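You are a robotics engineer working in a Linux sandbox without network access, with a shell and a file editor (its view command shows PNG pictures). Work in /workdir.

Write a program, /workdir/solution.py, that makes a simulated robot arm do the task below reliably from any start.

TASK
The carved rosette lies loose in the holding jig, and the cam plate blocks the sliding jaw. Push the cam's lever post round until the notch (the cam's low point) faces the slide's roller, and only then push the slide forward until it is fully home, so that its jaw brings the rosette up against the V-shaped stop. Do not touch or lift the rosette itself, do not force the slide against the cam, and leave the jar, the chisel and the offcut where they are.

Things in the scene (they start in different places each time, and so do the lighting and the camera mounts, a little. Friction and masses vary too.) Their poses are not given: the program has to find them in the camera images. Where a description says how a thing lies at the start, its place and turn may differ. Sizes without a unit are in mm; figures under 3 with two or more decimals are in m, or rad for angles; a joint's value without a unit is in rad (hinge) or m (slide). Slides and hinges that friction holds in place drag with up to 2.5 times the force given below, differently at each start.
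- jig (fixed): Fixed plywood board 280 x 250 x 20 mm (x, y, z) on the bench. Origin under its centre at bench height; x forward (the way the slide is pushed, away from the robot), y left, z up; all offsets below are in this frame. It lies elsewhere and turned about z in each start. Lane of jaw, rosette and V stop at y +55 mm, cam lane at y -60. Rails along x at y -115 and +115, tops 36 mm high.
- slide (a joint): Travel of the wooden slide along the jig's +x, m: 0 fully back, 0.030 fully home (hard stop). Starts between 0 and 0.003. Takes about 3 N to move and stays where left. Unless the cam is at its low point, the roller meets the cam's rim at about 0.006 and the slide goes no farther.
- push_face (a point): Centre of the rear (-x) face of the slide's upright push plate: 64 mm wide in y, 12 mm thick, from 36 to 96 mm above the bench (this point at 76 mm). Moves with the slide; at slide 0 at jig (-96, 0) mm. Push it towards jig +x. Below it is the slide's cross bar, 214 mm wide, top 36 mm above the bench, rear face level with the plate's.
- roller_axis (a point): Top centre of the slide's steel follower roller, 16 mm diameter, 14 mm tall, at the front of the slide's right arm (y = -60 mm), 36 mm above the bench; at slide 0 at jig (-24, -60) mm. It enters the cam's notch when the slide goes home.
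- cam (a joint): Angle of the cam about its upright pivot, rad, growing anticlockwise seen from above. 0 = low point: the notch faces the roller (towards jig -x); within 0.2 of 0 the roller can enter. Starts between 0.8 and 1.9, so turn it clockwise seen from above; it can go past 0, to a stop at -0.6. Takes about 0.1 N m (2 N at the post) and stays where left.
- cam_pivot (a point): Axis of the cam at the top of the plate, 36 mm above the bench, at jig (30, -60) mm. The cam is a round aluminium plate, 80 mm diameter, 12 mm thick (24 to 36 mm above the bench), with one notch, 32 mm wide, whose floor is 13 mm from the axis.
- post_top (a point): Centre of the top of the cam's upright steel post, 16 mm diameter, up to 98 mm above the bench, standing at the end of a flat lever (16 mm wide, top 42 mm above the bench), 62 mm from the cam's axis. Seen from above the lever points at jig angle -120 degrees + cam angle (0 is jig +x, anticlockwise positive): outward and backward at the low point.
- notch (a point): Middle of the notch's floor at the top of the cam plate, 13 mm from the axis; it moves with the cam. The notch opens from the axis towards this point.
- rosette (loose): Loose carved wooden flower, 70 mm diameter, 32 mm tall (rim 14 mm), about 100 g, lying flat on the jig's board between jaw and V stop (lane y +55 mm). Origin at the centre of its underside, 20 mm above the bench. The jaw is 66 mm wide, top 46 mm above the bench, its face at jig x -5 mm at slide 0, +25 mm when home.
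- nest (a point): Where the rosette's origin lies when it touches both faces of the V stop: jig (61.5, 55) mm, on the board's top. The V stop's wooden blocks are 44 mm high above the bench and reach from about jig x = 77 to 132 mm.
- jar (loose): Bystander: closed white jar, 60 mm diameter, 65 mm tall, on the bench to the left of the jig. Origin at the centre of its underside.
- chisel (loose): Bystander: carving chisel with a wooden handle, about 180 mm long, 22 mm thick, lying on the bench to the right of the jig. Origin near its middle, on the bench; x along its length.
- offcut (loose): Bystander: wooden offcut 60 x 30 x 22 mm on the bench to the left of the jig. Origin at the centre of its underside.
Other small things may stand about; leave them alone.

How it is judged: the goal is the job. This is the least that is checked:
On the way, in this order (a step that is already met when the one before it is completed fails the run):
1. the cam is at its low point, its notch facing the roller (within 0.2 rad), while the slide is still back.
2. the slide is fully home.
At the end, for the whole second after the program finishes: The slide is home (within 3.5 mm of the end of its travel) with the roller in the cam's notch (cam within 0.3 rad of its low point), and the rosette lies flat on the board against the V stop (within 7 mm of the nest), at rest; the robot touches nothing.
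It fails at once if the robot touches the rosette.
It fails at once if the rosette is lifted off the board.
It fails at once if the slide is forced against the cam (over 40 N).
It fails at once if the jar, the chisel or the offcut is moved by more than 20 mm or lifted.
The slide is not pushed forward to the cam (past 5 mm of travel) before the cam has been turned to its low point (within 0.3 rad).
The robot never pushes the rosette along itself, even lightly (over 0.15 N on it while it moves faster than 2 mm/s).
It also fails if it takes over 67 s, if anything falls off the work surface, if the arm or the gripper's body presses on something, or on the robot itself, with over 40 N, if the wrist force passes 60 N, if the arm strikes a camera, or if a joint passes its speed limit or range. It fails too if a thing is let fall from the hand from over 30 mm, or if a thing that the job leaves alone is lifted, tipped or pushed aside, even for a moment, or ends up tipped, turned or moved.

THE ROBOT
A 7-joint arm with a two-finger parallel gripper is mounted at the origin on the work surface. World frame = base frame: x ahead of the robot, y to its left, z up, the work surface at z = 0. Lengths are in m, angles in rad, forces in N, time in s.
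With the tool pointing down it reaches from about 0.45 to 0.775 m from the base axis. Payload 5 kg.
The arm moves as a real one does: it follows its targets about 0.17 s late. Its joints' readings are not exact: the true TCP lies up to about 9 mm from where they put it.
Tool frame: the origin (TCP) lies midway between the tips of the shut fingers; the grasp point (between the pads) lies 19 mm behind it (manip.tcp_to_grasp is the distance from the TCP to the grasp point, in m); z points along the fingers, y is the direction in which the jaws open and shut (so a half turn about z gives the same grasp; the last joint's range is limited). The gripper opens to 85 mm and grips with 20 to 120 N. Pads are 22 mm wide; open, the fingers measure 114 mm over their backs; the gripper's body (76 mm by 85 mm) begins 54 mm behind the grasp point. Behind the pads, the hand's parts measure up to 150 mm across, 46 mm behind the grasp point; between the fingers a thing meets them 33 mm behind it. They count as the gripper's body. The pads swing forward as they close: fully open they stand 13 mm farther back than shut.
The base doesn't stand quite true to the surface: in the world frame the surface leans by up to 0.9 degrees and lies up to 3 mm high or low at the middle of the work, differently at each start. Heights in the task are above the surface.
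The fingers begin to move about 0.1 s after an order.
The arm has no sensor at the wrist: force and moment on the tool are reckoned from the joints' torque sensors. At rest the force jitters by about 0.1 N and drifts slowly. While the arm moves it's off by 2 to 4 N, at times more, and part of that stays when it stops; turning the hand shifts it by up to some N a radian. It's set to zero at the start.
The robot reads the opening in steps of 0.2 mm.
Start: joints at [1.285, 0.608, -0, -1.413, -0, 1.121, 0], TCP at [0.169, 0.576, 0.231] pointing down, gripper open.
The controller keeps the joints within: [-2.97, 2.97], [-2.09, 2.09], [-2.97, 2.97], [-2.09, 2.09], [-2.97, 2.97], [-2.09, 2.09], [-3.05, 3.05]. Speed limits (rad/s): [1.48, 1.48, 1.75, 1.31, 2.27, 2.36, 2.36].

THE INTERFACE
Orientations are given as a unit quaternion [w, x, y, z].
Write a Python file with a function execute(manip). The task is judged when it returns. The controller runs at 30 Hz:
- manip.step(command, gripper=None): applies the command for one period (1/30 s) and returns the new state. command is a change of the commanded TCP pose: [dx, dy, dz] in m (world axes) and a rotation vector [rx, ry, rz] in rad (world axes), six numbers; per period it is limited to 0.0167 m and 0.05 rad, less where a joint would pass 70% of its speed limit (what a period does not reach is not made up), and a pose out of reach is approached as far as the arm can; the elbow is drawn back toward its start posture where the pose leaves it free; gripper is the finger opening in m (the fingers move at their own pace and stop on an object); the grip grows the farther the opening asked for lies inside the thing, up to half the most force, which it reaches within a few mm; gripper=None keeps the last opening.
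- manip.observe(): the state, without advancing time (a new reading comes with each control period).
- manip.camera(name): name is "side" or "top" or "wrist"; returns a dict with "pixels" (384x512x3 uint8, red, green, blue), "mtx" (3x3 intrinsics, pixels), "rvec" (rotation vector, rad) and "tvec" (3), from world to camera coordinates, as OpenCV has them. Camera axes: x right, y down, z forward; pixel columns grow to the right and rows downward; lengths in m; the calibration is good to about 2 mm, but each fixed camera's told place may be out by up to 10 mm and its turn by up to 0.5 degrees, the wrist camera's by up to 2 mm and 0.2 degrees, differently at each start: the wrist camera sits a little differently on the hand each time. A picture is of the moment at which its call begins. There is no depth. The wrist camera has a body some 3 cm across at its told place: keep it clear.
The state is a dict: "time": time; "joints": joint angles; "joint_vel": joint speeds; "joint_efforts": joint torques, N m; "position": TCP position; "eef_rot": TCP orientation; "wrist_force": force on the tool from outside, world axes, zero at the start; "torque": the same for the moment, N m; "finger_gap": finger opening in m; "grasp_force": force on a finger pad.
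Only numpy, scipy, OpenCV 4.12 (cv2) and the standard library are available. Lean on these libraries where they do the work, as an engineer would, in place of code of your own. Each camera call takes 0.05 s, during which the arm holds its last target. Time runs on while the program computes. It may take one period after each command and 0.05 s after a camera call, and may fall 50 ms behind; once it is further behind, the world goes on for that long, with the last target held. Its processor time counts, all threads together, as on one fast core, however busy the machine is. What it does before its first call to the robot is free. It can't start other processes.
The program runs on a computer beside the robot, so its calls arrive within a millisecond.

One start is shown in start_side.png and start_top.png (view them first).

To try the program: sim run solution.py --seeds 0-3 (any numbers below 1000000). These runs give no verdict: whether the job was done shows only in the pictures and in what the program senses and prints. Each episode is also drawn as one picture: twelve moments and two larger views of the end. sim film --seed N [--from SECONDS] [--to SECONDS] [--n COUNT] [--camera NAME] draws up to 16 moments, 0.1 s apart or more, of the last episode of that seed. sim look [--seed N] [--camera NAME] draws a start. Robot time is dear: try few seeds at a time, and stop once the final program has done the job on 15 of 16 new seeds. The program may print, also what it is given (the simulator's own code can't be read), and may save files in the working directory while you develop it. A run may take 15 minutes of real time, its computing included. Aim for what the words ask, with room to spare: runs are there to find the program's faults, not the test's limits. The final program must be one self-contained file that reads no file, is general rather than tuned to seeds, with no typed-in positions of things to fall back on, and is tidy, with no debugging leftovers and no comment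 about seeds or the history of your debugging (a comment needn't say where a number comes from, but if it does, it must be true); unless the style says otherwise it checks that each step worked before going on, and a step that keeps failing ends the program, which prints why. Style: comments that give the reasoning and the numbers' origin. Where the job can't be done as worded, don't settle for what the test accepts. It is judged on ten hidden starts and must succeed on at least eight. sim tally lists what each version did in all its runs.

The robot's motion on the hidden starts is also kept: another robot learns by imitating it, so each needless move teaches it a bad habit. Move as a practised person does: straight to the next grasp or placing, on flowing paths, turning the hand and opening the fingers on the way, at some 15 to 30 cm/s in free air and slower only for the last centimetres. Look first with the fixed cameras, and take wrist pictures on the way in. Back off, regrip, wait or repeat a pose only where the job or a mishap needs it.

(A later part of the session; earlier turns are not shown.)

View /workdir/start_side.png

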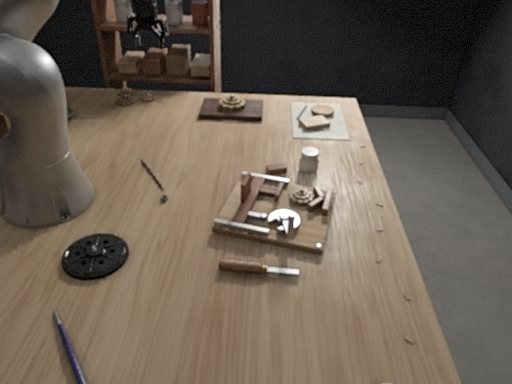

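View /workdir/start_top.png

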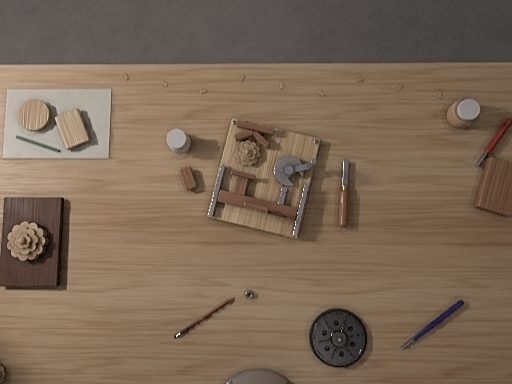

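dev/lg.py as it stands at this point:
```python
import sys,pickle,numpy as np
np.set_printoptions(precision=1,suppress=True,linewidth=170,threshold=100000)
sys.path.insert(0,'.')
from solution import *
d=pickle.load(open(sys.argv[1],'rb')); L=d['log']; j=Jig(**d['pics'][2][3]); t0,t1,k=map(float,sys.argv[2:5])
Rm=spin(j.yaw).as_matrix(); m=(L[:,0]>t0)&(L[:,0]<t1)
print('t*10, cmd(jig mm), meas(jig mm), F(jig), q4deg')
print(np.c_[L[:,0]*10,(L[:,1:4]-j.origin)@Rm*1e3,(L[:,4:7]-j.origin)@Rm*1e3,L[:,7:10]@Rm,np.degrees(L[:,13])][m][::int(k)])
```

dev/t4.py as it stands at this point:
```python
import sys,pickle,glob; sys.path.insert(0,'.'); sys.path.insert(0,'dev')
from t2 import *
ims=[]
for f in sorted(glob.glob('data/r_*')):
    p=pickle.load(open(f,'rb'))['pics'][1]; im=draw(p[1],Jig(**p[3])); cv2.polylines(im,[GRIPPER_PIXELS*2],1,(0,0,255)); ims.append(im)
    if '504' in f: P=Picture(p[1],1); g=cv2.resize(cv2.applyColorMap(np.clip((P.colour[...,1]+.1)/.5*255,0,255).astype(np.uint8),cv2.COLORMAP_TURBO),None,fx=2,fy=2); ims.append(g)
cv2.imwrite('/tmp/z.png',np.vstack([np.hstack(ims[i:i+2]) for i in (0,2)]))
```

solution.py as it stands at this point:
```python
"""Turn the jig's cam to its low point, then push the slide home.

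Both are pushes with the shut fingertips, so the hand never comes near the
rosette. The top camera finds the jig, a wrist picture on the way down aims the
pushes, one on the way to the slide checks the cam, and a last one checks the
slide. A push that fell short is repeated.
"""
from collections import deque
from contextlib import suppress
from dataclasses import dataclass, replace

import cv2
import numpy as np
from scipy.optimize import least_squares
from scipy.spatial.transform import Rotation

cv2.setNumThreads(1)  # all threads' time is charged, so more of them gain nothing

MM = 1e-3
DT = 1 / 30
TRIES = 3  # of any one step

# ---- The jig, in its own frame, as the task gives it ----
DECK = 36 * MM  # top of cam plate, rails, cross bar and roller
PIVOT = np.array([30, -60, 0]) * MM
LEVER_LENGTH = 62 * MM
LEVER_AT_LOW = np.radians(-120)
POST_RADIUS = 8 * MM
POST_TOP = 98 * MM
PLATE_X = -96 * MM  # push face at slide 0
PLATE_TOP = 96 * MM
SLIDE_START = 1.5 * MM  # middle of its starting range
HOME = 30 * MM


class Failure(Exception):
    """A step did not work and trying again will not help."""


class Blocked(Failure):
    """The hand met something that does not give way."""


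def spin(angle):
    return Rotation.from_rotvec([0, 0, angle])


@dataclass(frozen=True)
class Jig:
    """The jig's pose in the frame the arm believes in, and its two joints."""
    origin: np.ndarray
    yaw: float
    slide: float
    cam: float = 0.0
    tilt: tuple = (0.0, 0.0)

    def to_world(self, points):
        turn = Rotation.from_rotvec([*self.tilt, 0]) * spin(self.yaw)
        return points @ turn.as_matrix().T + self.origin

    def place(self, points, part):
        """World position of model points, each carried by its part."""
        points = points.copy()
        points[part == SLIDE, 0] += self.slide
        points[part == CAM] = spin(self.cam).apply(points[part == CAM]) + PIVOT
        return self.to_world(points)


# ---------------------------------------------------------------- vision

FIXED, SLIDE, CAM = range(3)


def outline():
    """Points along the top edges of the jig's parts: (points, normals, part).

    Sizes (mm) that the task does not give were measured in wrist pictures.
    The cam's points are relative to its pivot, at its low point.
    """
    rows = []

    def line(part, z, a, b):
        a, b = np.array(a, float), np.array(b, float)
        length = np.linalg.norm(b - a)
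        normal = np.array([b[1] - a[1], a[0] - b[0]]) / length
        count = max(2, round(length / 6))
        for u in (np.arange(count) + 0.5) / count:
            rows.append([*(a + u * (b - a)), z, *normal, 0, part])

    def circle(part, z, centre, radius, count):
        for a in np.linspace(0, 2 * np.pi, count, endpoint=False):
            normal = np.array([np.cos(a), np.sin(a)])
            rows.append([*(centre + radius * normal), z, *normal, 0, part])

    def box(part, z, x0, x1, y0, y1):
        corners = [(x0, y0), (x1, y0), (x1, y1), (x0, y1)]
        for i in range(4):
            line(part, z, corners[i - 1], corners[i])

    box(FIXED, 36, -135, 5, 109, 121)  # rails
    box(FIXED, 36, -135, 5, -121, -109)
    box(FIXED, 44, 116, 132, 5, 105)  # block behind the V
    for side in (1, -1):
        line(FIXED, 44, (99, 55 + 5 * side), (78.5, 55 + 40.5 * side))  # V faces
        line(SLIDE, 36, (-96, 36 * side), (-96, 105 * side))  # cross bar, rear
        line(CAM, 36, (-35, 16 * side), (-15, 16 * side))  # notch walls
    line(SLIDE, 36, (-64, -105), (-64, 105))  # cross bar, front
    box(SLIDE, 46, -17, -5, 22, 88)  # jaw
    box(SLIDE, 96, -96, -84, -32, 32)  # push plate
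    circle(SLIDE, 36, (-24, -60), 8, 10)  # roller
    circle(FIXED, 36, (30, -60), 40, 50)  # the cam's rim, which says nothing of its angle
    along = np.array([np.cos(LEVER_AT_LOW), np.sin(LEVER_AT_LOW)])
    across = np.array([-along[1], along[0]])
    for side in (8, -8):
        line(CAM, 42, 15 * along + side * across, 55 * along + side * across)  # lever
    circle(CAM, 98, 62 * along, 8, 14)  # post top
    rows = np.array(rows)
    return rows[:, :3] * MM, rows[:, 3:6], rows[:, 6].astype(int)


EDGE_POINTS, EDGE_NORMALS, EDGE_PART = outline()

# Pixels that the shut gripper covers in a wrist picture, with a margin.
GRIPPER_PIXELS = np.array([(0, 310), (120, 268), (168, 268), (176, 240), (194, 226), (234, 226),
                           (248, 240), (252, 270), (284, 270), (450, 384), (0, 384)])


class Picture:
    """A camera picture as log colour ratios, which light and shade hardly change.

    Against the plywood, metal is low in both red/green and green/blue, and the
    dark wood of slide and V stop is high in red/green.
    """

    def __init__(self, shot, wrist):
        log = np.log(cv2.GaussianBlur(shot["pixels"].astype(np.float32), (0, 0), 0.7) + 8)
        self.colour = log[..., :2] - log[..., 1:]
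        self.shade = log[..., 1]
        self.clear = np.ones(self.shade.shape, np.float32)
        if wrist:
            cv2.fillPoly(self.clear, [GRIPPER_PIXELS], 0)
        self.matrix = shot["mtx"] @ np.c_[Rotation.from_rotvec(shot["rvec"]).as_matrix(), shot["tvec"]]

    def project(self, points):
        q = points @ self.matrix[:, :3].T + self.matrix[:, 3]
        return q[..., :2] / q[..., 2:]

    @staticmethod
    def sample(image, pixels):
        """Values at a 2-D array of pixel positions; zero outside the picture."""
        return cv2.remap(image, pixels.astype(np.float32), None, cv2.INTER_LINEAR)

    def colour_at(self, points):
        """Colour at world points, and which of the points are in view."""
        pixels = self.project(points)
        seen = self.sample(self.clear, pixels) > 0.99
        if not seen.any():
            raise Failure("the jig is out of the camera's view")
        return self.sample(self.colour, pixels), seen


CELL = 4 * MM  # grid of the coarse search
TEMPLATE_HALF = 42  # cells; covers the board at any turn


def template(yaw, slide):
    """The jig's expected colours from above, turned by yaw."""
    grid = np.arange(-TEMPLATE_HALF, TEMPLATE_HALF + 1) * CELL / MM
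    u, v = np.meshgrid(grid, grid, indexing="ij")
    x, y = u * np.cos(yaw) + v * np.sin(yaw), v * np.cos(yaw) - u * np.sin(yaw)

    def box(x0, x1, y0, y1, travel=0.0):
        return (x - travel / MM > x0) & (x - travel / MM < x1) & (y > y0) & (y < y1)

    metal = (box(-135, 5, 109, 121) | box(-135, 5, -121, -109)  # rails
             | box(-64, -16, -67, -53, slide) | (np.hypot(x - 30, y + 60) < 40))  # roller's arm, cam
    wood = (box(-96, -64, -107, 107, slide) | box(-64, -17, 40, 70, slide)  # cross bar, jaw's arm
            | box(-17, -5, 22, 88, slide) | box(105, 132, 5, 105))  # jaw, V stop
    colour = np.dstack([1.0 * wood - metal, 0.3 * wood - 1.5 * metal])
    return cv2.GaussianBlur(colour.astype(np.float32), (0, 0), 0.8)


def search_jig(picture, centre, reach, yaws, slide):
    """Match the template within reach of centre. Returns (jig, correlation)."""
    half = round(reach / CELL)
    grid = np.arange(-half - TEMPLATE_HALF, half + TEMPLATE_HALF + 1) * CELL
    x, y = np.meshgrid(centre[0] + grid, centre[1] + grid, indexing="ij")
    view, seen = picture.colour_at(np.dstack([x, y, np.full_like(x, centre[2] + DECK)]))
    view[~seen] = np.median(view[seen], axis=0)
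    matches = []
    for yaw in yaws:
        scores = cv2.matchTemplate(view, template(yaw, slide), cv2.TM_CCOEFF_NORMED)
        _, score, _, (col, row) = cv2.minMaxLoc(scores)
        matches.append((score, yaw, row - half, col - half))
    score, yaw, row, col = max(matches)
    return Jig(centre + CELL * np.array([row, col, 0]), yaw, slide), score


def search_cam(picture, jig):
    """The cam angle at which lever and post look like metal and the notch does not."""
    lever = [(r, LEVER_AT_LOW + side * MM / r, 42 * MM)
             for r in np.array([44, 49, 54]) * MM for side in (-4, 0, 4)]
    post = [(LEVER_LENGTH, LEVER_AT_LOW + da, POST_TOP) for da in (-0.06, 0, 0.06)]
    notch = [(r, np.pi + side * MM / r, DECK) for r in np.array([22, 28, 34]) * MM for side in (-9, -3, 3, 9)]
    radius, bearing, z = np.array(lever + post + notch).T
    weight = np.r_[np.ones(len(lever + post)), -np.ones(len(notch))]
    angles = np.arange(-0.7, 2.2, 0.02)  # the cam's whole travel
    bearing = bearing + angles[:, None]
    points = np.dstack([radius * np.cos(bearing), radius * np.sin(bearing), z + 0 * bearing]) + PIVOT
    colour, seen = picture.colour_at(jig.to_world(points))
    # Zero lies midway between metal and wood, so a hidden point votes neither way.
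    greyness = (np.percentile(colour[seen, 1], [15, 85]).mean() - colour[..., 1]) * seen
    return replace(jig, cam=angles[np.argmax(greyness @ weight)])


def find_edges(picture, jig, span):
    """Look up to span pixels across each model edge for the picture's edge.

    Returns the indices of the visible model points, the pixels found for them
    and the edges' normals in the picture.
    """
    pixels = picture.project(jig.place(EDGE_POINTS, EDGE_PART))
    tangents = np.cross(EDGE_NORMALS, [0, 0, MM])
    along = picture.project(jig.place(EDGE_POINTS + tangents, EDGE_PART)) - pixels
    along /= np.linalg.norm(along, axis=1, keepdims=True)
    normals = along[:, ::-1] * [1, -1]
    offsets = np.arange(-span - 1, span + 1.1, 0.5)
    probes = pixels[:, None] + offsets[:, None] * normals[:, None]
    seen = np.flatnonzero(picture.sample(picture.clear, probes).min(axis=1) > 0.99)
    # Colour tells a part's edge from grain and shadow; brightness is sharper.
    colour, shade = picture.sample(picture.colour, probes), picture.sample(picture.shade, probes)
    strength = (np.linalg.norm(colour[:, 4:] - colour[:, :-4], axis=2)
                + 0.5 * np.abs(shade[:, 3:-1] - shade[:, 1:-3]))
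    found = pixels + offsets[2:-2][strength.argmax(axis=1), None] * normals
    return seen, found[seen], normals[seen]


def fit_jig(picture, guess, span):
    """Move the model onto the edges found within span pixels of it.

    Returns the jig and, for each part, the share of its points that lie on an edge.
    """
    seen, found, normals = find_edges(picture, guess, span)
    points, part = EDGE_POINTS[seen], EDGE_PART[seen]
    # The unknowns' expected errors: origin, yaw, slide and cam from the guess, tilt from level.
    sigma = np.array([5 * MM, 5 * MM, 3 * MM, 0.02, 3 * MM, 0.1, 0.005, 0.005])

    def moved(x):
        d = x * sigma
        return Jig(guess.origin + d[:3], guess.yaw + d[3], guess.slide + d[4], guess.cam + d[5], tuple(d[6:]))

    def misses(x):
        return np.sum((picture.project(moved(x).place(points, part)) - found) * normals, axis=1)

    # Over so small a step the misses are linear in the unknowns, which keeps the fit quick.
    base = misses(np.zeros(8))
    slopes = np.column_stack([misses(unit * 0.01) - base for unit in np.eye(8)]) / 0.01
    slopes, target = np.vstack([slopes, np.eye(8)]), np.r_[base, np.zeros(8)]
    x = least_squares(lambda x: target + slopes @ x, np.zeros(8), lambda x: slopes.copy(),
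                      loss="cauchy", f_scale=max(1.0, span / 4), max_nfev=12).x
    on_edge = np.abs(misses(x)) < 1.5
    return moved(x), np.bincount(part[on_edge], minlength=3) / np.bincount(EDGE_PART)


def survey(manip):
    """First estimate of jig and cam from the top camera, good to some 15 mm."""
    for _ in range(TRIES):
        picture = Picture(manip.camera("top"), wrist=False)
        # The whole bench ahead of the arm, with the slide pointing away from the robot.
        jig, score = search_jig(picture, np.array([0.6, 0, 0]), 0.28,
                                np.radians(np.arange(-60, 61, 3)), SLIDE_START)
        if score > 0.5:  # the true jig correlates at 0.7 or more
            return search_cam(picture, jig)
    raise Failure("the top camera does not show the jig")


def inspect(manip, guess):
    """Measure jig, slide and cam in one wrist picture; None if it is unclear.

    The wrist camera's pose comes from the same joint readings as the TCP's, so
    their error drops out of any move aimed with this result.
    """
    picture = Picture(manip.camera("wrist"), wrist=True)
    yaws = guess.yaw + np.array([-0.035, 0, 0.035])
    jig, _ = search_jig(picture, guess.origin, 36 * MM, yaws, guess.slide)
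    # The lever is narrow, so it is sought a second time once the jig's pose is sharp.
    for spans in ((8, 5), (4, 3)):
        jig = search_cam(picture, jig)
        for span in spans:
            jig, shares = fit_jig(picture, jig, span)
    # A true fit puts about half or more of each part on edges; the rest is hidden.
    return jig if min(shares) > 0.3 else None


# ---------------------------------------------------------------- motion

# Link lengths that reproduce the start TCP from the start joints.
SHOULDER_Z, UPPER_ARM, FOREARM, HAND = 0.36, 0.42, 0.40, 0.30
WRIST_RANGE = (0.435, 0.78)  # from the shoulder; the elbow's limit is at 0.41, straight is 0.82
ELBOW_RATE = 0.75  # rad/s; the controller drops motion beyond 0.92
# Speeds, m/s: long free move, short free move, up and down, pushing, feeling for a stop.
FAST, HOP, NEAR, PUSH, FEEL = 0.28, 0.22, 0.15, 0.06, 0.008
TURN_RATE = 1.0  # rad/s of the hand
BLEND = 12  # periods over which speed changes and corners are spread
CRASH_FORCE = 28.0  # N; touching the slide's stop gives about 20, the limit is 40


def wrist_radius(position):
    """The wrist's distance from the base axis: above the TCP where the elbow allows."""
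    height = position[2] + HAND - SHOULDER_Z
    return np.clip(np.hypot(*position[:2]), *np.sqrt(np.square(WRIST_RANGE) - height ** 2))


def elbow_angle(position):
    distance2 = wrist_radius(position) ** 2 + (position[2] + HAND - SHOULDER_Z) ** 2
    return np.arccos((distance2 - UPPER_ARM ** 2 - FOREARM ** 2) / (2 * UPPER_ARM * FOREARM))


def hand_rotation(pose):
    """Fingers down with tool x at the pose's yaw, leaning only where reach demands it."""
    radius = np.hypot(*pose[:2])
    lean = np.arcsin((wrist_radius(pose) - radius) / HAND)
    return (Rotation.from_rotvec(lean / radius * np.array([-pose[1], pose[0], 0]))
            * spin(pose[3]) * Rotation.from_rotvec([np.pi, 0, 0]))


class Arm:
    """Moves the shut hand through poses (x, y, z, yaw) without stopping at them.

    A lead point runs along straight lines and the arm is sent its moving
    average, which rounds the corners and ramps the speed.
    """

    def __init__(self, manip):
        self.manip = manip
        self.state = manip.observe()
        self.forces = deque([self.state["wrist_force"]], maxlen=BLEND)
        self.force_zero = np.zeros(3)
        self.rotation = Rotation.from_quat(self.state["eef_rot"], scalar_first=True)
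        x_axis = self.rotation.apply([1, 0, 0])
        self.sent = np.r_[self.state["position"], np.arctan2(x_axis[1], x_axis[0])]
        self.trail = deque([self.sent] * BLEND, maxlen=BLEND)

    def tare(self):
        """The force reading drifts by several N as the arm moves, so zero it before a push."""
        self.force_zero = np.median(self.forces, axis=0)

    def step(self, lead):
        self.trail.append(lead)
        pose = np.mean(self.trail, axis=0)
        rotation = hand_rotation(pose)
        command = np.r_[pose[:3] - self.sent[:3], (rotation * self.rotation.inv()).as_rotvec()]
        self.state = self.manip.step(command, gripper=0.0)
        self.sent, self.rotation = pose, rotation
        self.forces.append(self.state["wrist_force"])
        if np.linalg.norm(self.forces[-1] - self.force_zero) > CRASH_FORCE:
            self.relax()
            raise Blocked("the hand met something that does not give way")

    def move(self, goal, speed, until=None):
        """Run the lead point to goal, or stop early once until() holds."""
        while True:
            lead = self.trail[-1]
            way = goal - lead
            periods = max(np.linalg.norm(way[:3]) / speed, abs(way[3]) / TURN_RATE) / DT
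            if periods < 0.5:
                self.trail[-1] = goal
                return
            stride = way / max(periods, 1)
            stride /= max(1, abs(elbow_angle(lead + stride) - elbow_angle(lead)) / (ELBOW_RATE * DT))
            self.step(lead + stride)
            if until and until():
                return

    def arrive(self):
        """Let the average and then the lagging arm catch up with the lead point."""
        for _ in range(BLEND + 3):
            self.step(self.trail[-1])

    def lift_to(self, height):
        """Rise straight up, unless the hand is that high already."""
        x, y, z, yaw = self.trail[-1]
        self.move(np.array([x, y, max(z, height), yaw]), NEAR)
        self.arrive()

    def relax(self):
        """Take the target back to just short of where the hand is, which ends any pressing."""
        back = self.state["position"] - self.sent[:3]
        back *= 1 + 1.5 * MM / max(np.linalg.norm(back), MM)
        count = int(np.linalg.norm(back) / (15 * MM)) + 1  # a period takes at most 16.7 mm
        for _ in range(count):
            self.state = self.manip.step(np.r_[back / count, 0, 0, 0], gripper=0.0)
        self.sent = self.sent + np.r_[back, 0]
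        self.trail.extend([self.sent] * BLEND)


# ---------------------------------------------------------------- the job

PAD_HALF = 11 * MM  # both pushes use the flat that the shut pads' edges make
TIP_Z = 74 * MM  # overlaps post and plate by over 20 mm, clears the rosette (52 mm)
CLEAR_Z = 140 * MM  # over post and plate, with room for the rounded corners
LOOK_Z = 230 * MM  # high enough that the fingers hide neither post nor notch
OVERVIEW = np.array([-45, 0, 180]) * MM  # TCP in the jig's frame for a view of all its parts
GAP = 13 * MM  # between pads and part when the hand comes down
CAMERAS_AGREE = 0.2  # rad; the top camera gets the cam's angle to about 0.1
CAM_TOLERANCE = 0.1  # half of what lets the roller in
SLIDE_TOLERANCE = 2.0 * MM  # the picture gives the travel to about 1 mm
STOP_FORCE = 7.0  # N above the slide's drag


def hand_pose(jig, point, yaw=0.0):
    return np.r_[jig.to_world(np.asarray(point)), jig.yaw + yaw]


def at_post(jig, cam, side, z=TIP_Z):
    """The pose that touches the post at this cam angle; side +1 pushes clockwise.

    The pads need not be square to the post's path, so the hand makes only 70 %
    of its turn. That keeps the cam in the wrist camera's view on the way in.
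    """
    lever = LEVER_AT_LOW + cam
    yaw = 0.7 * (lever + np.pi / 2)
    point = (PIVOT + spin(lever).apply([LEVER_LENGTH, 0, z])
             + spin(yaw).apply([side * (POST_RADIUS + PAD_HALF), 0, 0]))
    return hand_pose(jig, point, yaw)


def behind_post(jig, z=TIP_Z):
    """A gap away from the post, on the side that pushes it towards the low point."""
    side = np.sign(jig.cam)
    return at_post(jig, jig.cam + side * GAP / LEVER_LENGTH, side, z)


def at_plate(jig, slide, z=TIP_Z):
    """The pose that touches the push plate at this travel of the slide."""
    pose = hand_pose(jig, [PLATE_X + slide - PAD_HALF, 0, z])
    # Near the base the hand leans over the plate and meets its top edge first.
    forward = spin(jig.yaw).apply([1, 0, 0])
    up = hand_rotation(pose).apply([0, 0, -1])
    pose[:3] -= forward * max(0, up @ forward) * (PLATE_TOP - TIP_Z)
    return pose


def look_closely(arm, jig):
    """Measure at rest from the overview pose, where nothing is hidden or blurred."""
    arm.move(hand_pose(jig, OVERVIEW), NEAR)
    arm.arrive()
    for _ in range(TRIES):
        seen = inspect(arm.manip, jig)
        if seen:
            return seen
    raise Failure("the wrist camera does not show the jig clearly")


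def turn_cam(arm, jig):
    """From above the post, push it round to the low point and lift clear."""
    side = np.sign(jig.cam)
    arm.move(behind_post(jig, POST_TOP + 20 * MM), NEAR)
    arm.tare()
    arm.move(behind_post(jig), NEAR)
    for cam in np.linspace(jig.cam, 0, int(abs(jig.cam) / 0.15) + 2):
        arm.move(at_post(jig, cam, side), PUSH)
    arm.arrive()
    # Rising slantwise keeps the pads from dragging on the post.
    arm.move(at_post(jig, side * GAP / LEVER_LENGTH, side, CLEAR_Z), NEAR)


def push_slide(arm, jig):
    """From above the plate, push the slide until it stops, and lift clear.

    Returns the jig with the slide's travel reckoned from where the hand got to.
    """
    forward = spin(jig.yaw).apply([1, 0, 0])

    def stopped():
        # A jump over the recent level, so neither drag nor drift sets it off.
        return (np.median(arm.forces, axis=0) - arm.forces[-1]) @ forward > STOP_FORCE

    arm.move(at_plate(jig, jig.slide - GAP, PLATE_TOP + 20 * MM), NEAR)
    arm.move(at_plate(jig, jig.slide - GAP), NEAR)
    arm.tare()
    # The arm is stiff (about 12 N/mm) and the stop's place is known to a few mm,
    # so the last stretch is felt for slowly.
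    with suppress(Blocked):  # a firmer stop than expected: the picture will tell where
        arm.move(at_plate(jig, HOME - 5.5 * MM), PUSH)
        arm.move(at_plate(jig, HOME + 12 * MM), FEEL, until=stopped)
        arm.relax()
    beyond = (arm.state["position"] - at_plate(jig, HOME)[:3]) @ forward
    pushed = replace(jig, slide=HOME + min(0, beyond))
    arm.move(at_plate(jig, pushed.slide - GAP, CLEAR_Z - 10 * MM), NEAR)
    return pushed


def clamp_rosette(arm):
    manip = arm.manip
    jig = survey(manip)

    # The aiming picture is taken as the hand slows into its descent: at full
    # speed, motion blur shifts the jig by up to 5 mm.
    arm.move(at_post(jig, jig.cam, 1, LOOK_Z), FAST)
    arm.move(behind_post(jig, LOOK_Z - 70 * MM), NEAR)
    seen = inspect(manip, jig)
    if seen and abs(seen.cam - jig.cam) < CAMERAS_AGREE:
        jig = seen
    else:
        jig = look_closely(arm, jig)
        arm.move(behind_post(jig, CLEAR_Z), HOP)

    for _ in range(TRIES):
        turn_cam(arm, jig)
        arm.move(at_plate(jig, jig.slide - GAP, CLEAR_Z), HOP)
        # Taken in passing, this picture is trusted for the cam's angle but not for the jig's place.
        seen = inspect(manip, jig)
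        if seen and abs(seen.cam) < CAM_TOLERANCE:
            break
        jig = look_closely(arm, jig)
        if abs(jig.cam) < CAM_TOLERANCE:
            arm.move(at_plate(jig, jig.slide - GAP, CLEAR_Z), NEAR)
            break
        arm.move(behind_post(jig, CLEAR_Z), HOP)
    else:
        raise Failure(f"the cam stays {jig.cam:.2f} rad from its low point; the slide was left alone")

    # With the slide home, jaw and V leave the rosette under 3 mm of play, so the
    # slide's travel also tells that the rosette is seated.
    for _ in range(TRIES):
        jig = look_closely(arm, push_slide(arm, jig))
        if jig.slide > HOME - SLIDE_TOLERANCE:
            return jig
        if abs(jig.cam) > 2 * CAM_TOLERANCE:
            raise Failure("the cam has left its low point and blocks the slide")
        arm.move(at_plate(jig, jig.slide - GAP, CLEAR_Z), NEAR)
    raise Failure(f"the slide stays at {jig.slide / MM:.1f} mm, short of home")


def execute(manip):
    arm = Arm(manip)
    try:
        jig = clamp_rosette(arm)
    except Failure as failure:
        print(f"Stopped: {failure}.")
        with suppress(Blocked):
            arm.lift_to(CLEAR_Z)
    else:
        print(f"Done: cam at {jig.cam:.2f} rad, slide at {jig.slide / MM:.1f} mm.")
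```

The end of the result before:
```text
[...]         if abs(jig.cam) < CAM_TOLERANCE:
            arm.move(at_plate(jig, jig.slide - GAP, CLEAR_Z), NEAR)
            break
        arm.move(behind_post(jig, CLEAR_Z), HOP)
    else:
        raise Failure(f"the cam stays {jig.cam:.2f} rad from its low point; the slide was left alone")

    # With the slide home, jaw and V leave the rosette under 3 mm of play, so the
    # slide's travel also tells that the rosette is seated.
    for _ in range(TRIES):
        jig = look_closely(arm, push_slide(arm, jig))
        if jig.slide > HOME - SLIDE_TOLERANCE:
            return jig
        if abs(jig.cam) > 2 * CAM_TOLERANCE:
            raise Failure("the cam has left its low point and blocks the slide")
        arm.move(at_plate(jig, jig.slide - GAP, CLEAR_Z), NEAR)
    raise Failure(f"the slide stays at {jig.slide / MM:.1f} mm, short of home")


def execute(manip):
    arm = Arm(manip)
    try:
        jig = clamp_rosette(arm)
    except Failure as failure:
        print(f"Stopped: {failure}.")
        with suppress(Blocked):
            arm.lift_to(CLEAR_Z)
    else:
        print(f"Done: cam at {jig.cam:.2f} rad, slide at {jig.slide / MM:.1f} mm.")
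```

```bash
cd /workdir; python3 dev/lg.py data/fault.pkl 16.6 17.3 1; python3 - <<'E'
v=open('solution.py').read()
def rep(a,b):
    global v
    assert v.count(a)==1,a
    v=v.replace(a,b)
rep('''    def stopped():
        # A jump over the recent level, so neither drag nor drift sets it off.
        return (np.median(arm.forces, axis=0) - arm.forces[-1]) @ forward > STOP_FORCE
''','''    def beyond_home():
        return (arm.state["position"] - at_plate(jig, HOME)[:3]) @ forward

    def stopped():
        # The stop is a jump in force, near home, to more than the slide's drag.
        # Drift makes no jump, and the first touch of the plate is too early or too light.
        push = (arm.force_zero - np.array(arm.forces)) @ forward
        return beyond_home() > -7 * MM and push[-1] > max(MAX_DRAG, np.median(push) + STOP_JUMP)
''')
rep('''    beyond = (arm.state["position"] - at_plate(jig, HOME)[:3]) @ forward
    pushed = replace(jig, slide=HOME + min(0, beyond))''','''    pushed = replace(jig, slide=HOME + min(0, beyond_home()))''')
rep("STOP_FORCE = 7.0  # N above the slide's drag","MAX_DRAG = 11.0  # N: the slide's 7.5 at most, the rosette's 1, and sensor noise\nSTOP_JUMP = 7.0  # N over the recent level")
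rep("# cells; covers the board at any turn","# cells from the template's centre to its edge; a little more than the board")
v=v.replace('inspect(','measure(')
open('solution.py','w').write(v)
E
sed -i 's/inspect/measure/g' dev/tail.py dev/t5.py; (cat solution.py dev/tail.py; sed -n '/^_tc=/,$p' dev/fault.py | sed 's/if _n\[0\]==1:/if False:/') > dev/fault2.py;  sim run dev/fault2.py --seeds 3-3; mv data/r_* data/fault2.pkl
```

```text
t*10, cmd(jig mm), meas(jig mm), F(jig), q4deg
[[166.2 -82.   -0.9  73.4 -86.7  -0.9  74.7  -1.4  -2.5  -2.2 -95.4]
 [166.6 -81.5  -0.9  73.4 -85.6  -0.9  74.3  -1.6  -3.3  -1.9 -95.2]
 [166.9 -81.   -0.9  73.4 -84.6  -0.9  74.   -1.4  -3.1  -2.5 -95. ]
 [167.2 -80.8  -0.9  73.4 -83.7  -0.9  73.8  -0.3  -4.   -1.9 -94.8]
 [167.6 -80.5  -0.9  73.4 -83.1  -0.9  73.6  -8.9  -3.1   3.2 -94.7]
 [167.9 -84.6  -0.9  73.8 -82.7  -0.9  73.5  -7.8  -3.    2.8 -94.6]
 [168.2 -84.7  -0.9  74.2 -82.4  -0.9  73.5  -6.   -3.3   1.7 -94.6]
 [168.6 -84.9  -0.9  75.  -82.6  -1.   73.6  -2.1  -2.5  -3.1 -94.6]
 [168.9 -85.1  -0.9  76.2 -83.   -0.9  73.7  -1.6  -2.4  -2.5 -94.7]
 [169.2 -85.5  -0.9  77.9 -83.5  -0.9  74.   -1.   -1.2  -2.2 -94.8]
 [169.6 -85.9  -0.9  79.9 -84.   -0.9  74.6  -0.8  -0.3  -1.6 -94.9]
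 [169.9 -86.4  -0.9  82.4 -84.4  -0.9  75.4   0.7  -1.9  -2.6 -95. ]
 [170.2 -87.   -0.9  85.2 -84.8  -0.9  76.6   1.1  -3.   -2.4 -95. ]
 [170.6 -87.7  -1.   88.5 -85.3  -0.9  78.1   1.4  -1.8  -2.3 -95.1]
 [170.9 -88.5  -1.   92.1 -85.8  -1.   79.9   1.   -2.5  -2.2 -95.2]
 [171.2 -89.3  -1.   96.2 -86.3  -1.   82.1   1.   -1.   -3.4 -95.3]
 [171.6 -90.3  -1.  100.7 -86.9  -1.   84.8   0.6  -2.8  -3.4 -95.4]
 [171.9 -91.   -1.  105.8 -87.6  -0.9  87.8   0.6  -1.4  -2.1 -95.5]
 [172.2 -91.3  -1.  110.6 -88.3  -1.   91.2   2.   -2.9  -3.4 -95.6]
 [172.6 -91.2  -1.  115.2 -89.   -1.   95.    0.2  -2.6  -3.8 -95.7]
 [172.9 -90.7  -1.  119.8 -89.5  -1.   99.1  -0.3  -2.4  -1.6 -95.8]]
seed 3: ran (15.54 s, 0.12 s of it while the program computed)
  peaks (forces smoothed over 0.04 s; joint_speed as a share of its limit): {'wrist_N': 21.03, 'joint_speed': 0.57}
  printed:
    top [644. -40.   0.] yaw 0.052 tilt [0. 0.] slide 1.5 cam 0.800
    t=4.06 [637.4 -38.2  -6. ] yaw 0.058 tilt [ 1. -1.] slide 2.7 cam 0.810 [0.68 0.53 0.79] True
    t=7.61 [637.1 -36.5  -7. ] yaw 0.060 tilt [ 8. -7.] slide 3.2 cam 0.031 [0.74 0.6  0.76] True
    t=10.53 [637.5 -37.2  -6.6] yaw 0.061 tilt [ 3. -9.] slide 24.0 cam 0.031 [0.74 0.69 0.76] True
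    t=14.24 [637.1 -37.3  -6.9] yaw 0.062 tilt [ 1. -3.] slide 31.0 cam 0.033 [0.74 0.79 0.76] True
    Done: cam at 0.03 rad, slide at 31.0 mm.
    /workdir/data/r_644_-40_80.pkl
seed 3 drawn, picture: /workdir/pics/film_27_3.png
1 run
```

```bash
cd /workdir; sim run solution.py --seeds 100-107 | tee /tmp/a.txt; cat > dev/ends.py <<'E'
import re,sys,cv2,numpy as np
ims=[]
for s,f in re.findall(r'seed (\d+) drawn, picture: (\S+)',open(sys.argv[1]).read()):
    im=cv2.imread(f)[675:,:600].copy(); cv2.putText(im,s,(5,440),0,.8,(0,255,255),2); ims.append(im)
while len(ims)%3: ims.append(ims[0]*0)
cv2.imwrite('/tmp/z.png',np.vstack([np.hstack(ims[i:i+3]) for i in range(0,len(ims),3)]))
E
python3 dev/ends.py /tmp/a.txt
```

View /tmp/z.png

```text
seed 100: ran (13.55 s, 0.12 s of it while the program computed)
  peaks (forces smoothed over 0.04 s; joint_speed as a share of its limit): {'wrist_N': 18.04, 'joint_speed': 0.47}
  printed:
    Done: cam at 0.03 rad, slide at 30.7 mm.
seed 101: ran (12.68 s, 0.12 s of it while the program computed)
  peaks (forces smoothed over 0.04 s; joint_speed as a share of its limit): {'wrist_N': 19.55, 'joint_speed': 0.49}
  printed:
    Done: cam at 0.02 rad, slide at 30.5 mm.
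seed 102: ran (13.32 s, 0.12 s of it while the program computed)
  peaks (forces smoothed over 0.04 s; joint_speed as a share of its limit): {'wrist_N': 22.7, 'joint_speed': 0.55}
  printed:
    Done: cam at 0.03 rad, slide at 30.3 mm.
seed 103: ran (12.95 s, 0.12 s of it while the program computed)
  peaks (forces smoothed over 0.04 s; joint_speed as a share of its limit): {'wrist_N': 21.96, 'joint_speed': 0.56}
  printed:
    Done: cam at 0.01 rad, slide at 30.1 mm.
seed 104: ran (12.83 s, 0.1 s of it while the program computed)
  peaks (forces smoothed over 0.04 s; joint_speed as a share of its limit): {'wrist_N': 18.42, 'joint_speed': 0.42}
  printed:
    Done: cam at 0.01 rad, slide at 30.2 mm.
seed 105: ran (12.84 s, 0.11 s of it while the program computed)
  peaks (forces smoothed over 0.04 s; joint_speed as a share of its limit): {'wrist_N': 24.98, 'joint_speed': 0.45}
  printed:
    Done: cam at 0.06 rad, slide at 30.6 mm.
seed 106: ran (12.79 s, 0.09 s of it while the program computed)
  peaks (forces smoothed over 0.04 s; joint_speed as a share of its limit): {'wrist_N': 23.01, 'joint_speed': 0.55}
  printed:
    Done: cam at 0.02 rad, slide at 30.4 mm.
seed 107: ran (12.54 s, 0.11 s of it while the program computed)
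  peaks (forces smoothed over 0.04 s; joint_speed as a share of its limit): {'wrist_N': 18.89, 'joint_speed': 0.56}
  printed:
    Done: cam at 0.01 rad, slide at 30.3 mm.
seed 100 drawn, picture: /workdir/pics/film_35_100.png
seed 101 drawn, picture: /workdir/pics/film_35_101.png
seed 102 drawn, picture: /workdir/pics/film_35_102.png
seed 103 drawn, picture: /workdir/pics/film_35_103.png
seed 104 drawn, picture: /workdir/pics/film_35_104.png
seed 105 drawn, picture: /workdir/pics/film_35_105.png
seed 106 drawn, picture: /workdir/pics/film_35_106.png
seed 107 drawn, picture: /workdir/pics/film_35_107.png
8 run
```

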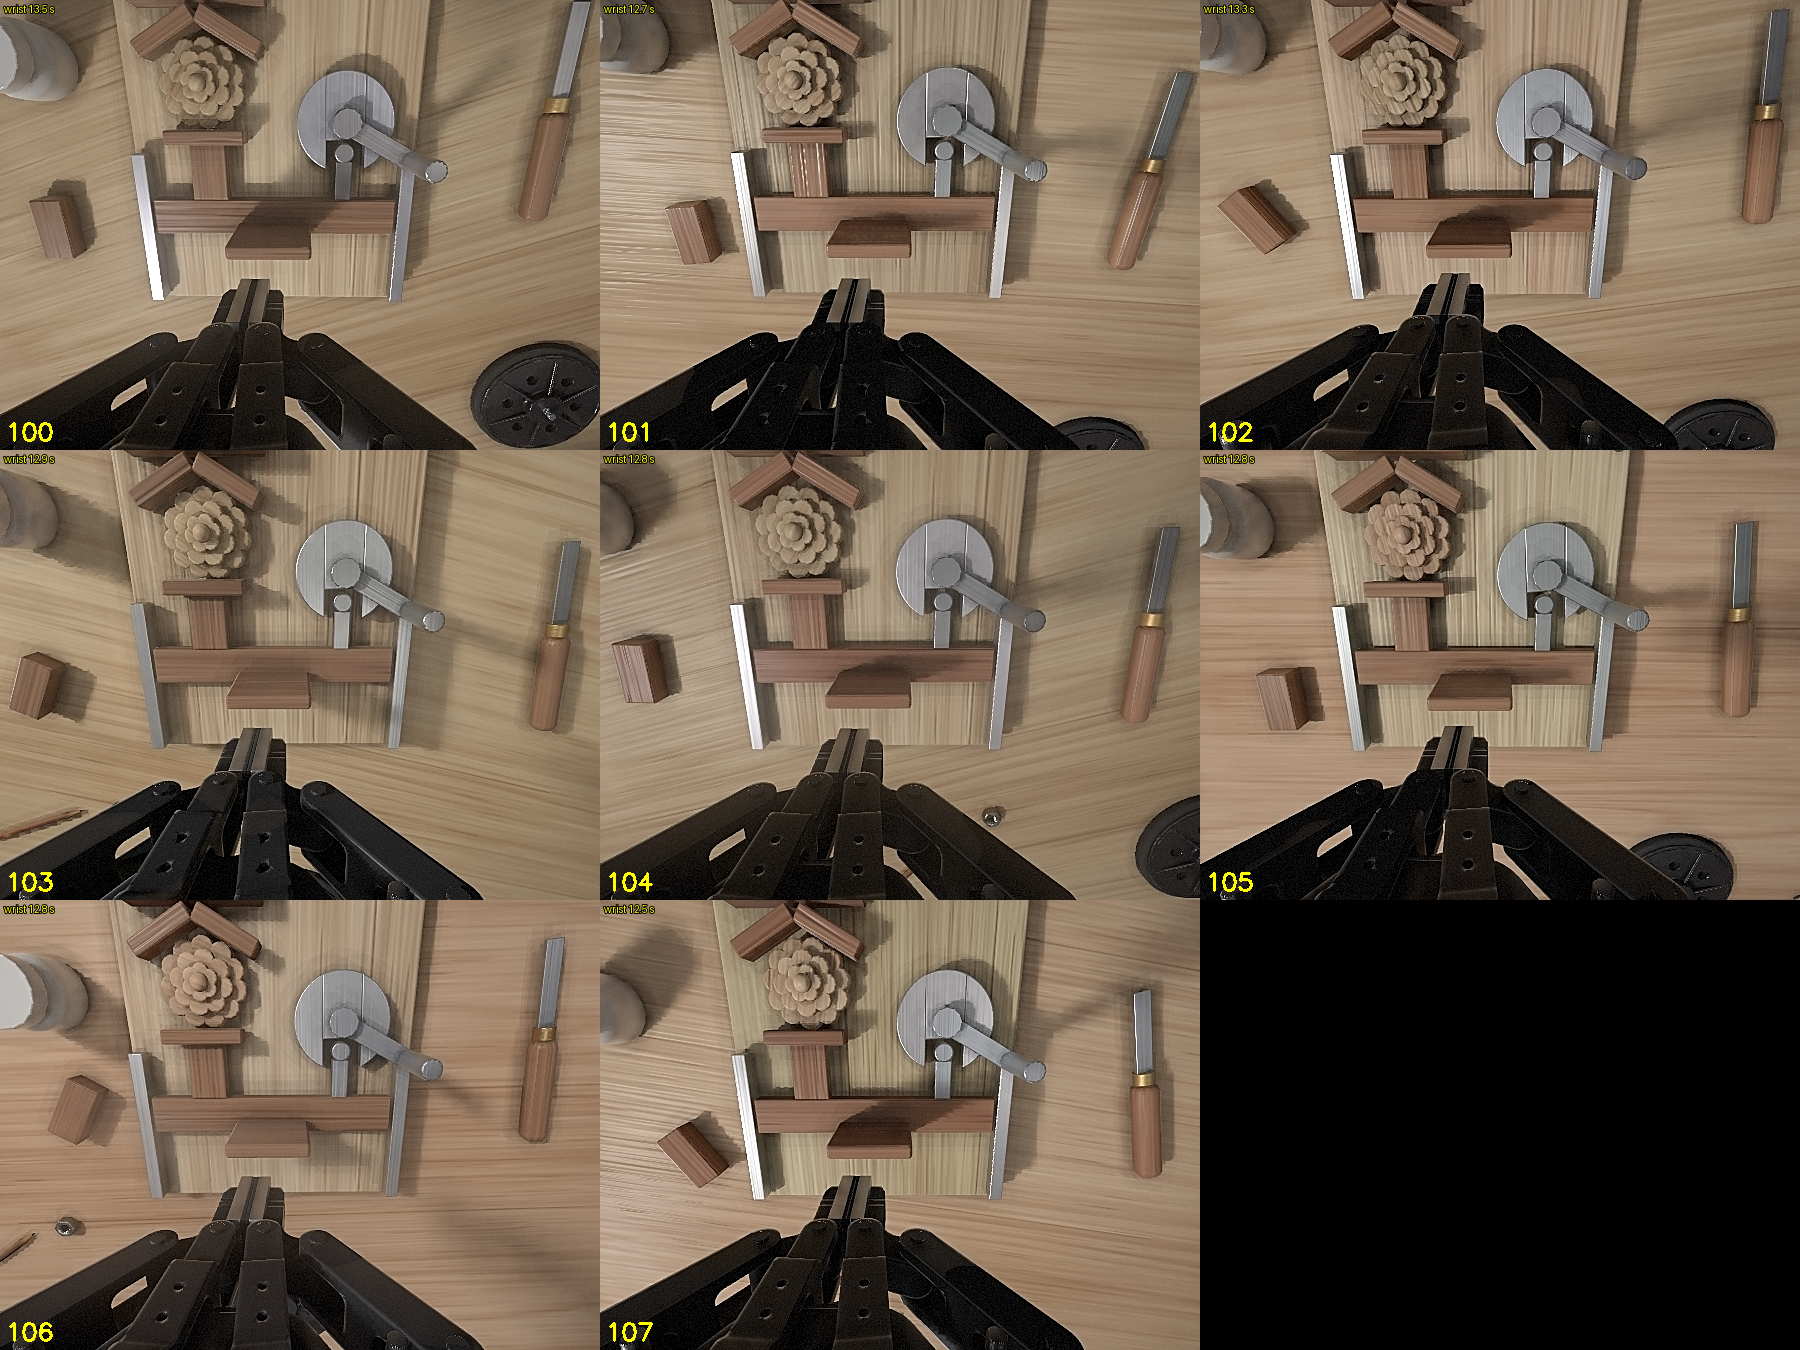

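```bash
cd /workdir; sim run solution.py --seeds 108-115 | tee /tmp/b.txt | grep -v -e drawn -e printed; python3 dev/ends.py /tmp/b.txt; sim tally
```

View /tmp/z.png

```text
seed 108: ran (12.18 s, 0.12 s of it while the program computed)
  peaks (forces smoothed over 0.04 s; joint_speed as a share of its limit): {'wrist_N': 24.94, 'joint_speed': 0.4}
    Done: cam at -0.00 rad, slide at 29.8 mm.
seed 109: ran (12.65 s, 0.12 s of it while the program computed)
  peaks (forces smoothed over 0.04 s; joint_speed as a share of its limit): {'wrist_N': 19.46, 'joint_speed': 0.44}
    Done: cam at 0.06 rad, slide at 30.9 mm.
seed 110: ran (12.99 s, 0.12 s of it while the program computed)
  peaks (forces smoothed over 0.04 s; joint_speed as a share of its limit): {'wrist_N': 23.77, 'joint_speed': 0.44}
    Done: cam at 0.02 rad, slide at 30.1 mm.
seed 111: ran (13.68 s, 0.12 s of it while the program computed)
  peaks (forces smoothed over 0.04 s; joint_speed as a share of its limit): {'wrist_N': 18.58, 'joint_speed': 0.51}
    Done: cam at 0.02 rad, slide at 30.3 mm.
seed 112: ran (12.04 s, 0.11 s of it while the program computed)
  peaks (forces smoothed over 0.04 s; joint_speed as a share of its limit): {'wrist_N': 23.13, 'joint_speed': 0.38}
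    Done: cam at 0.04 rad, slide at 30.6 mm.
seed 113: ran (13.47 s, 0.1 s of it while the program computed)
  peaks (forces smoothed over 0.04 s; joint_speed as a share of its limit): {'wrist_N': 17.85, 'joint_speed': 0.51}
    Done: cam at 0.04 rad, slide at 29.5 mm.
seed 114: ran (13.06 s, 0.09 s of it while the program computed)
  peaks (forces smoothed over 0.04 s; joint_speed as a share of its limit): {'wrist_N': 21.84, 'joint_speed': 0.52}
    Done: cam at 0.00 rad, slide at 30.6 mm.
seed 115: ran (12.71 s, 0.11 s of it while the program computed)
  peaks (forces smoothed over 0.04 s; joint_speed as a share of its limit): {'wrist_N': 16.22, 'joint_speed': 0.57}
    Done: cam at 0.02 rad, slide at 30.8 mm.
8 run
version 1, dev/snap.py: 12 runs, on seeds 0-11; peak wrist force 0 N, highest fall 0 mm, largest shift of a thing to be left alone 0 mm
version 2, dev/hover.py: 3 runs, on seeds 4-6; peak wrist force 3 N, highest fall 0 mm, largest shift of a thing to be left alone 0 mm
version 3, dev/logged.py: 2 runs, on seeds 4,11; peak wrist force 34 N, highest fall 0 mm, largest shift of a thing to be left alone 0 mm
version 4, dev/logged.py: 4 runs, on seeds 8-11; peak wrist force 60 N, highest fall 0 mm, largest shift of a thing to be left alone 0 mm
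version 5, dev/logged.py: 4 runs, on seeds 8-11; peak wrist force 23 N, highest fall 0 mm, largest shift of a thing to be left alone 0 mm
version 6, dev/fault.py: 1 runs, on seeds 3; peak wrist force 21 N, highest fall 0 mm, largest shift of a thing to be left alone 0 mm
version 7, dev/fault2.py: 1 runs, on seeds 3; peak wrist force 21 N, highest fall 0 mm, largest shift of a thing to be left alone 0 mm
version 8, solution.py as it stands: 16 runs, on seeds 100-115; peak wrist force 25 N, highest fall 0 mm, largest shift of a thing to be left alone 0 mm
```

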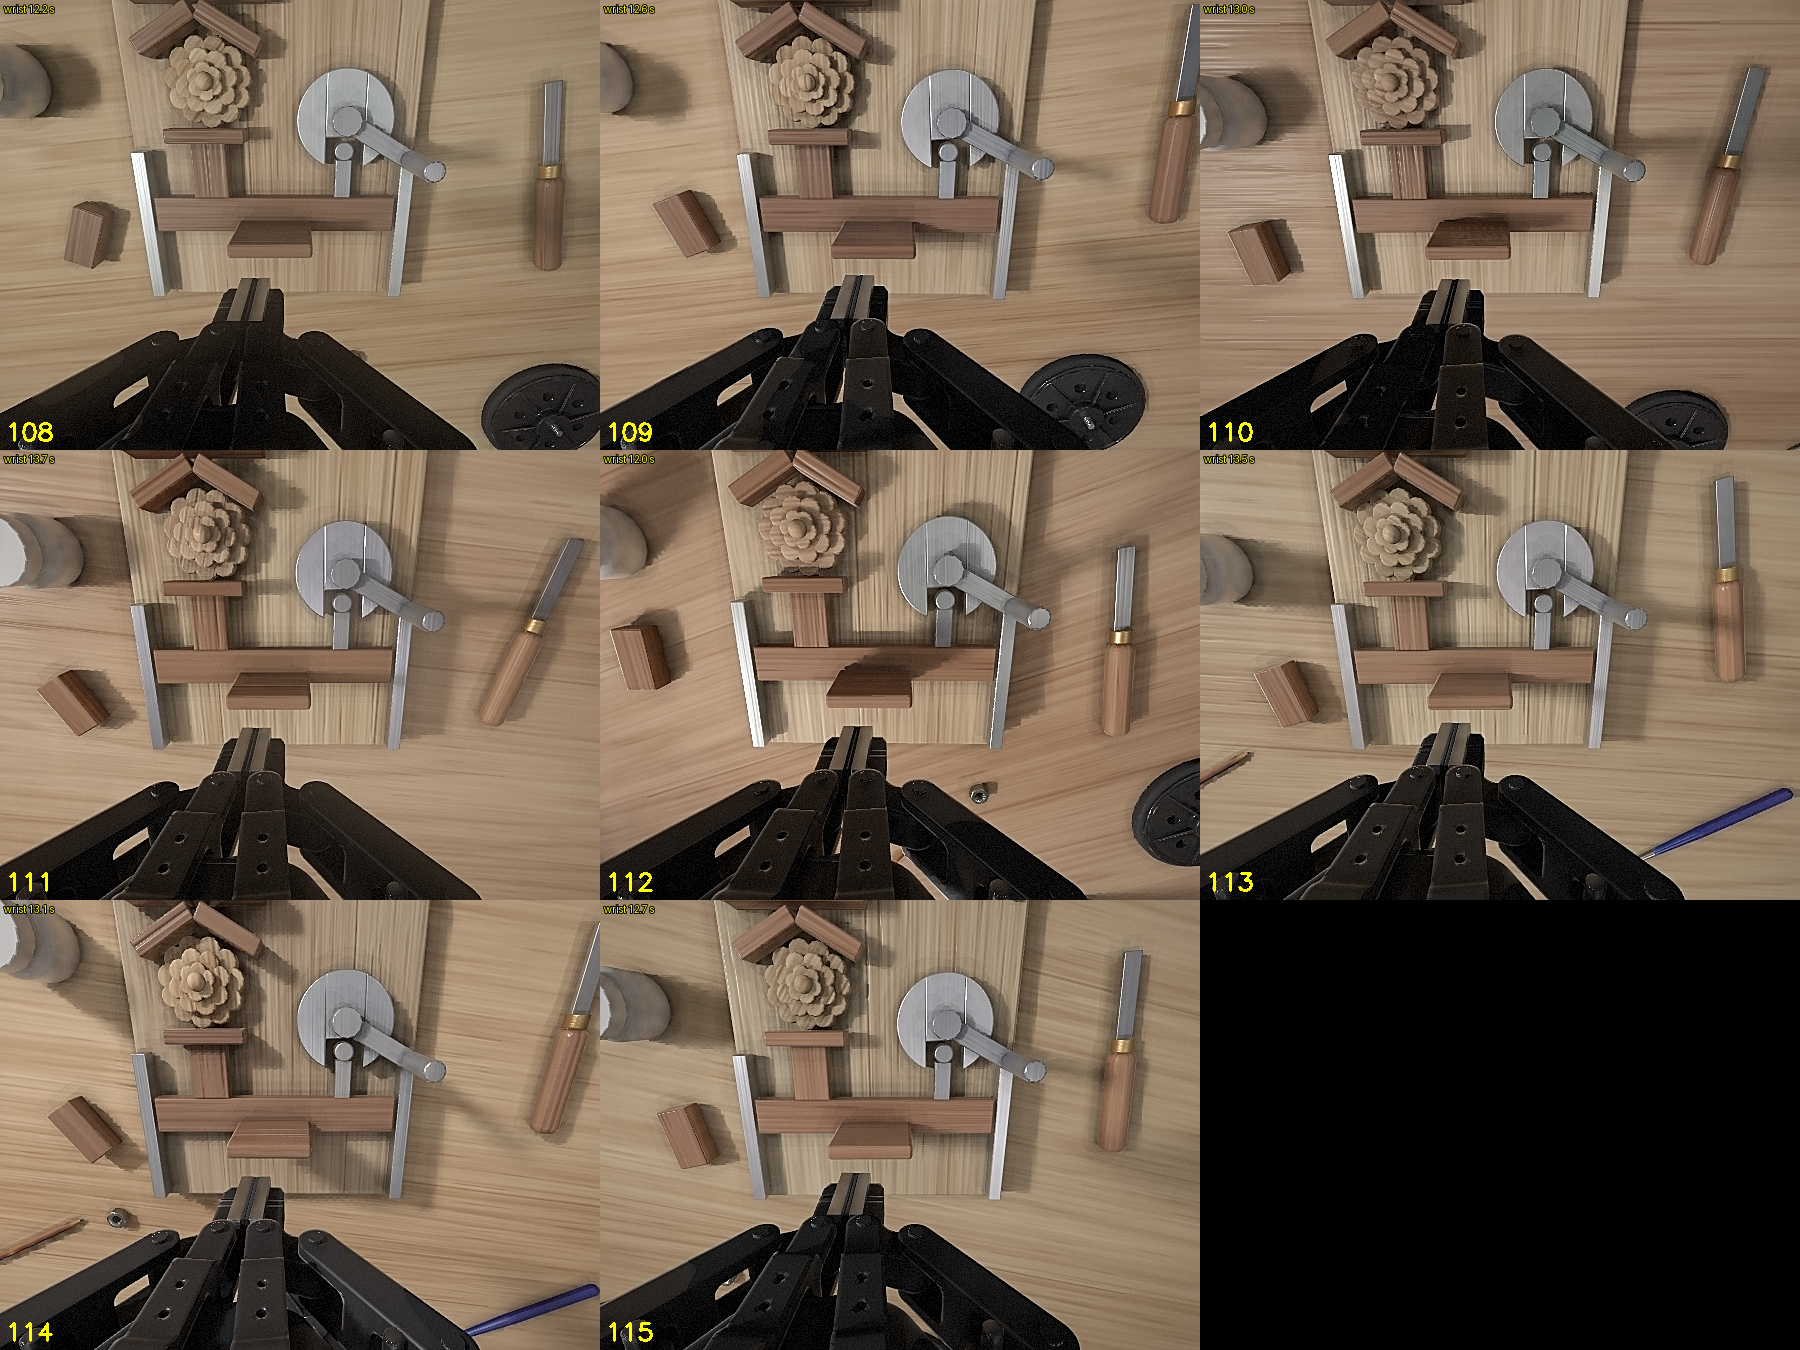

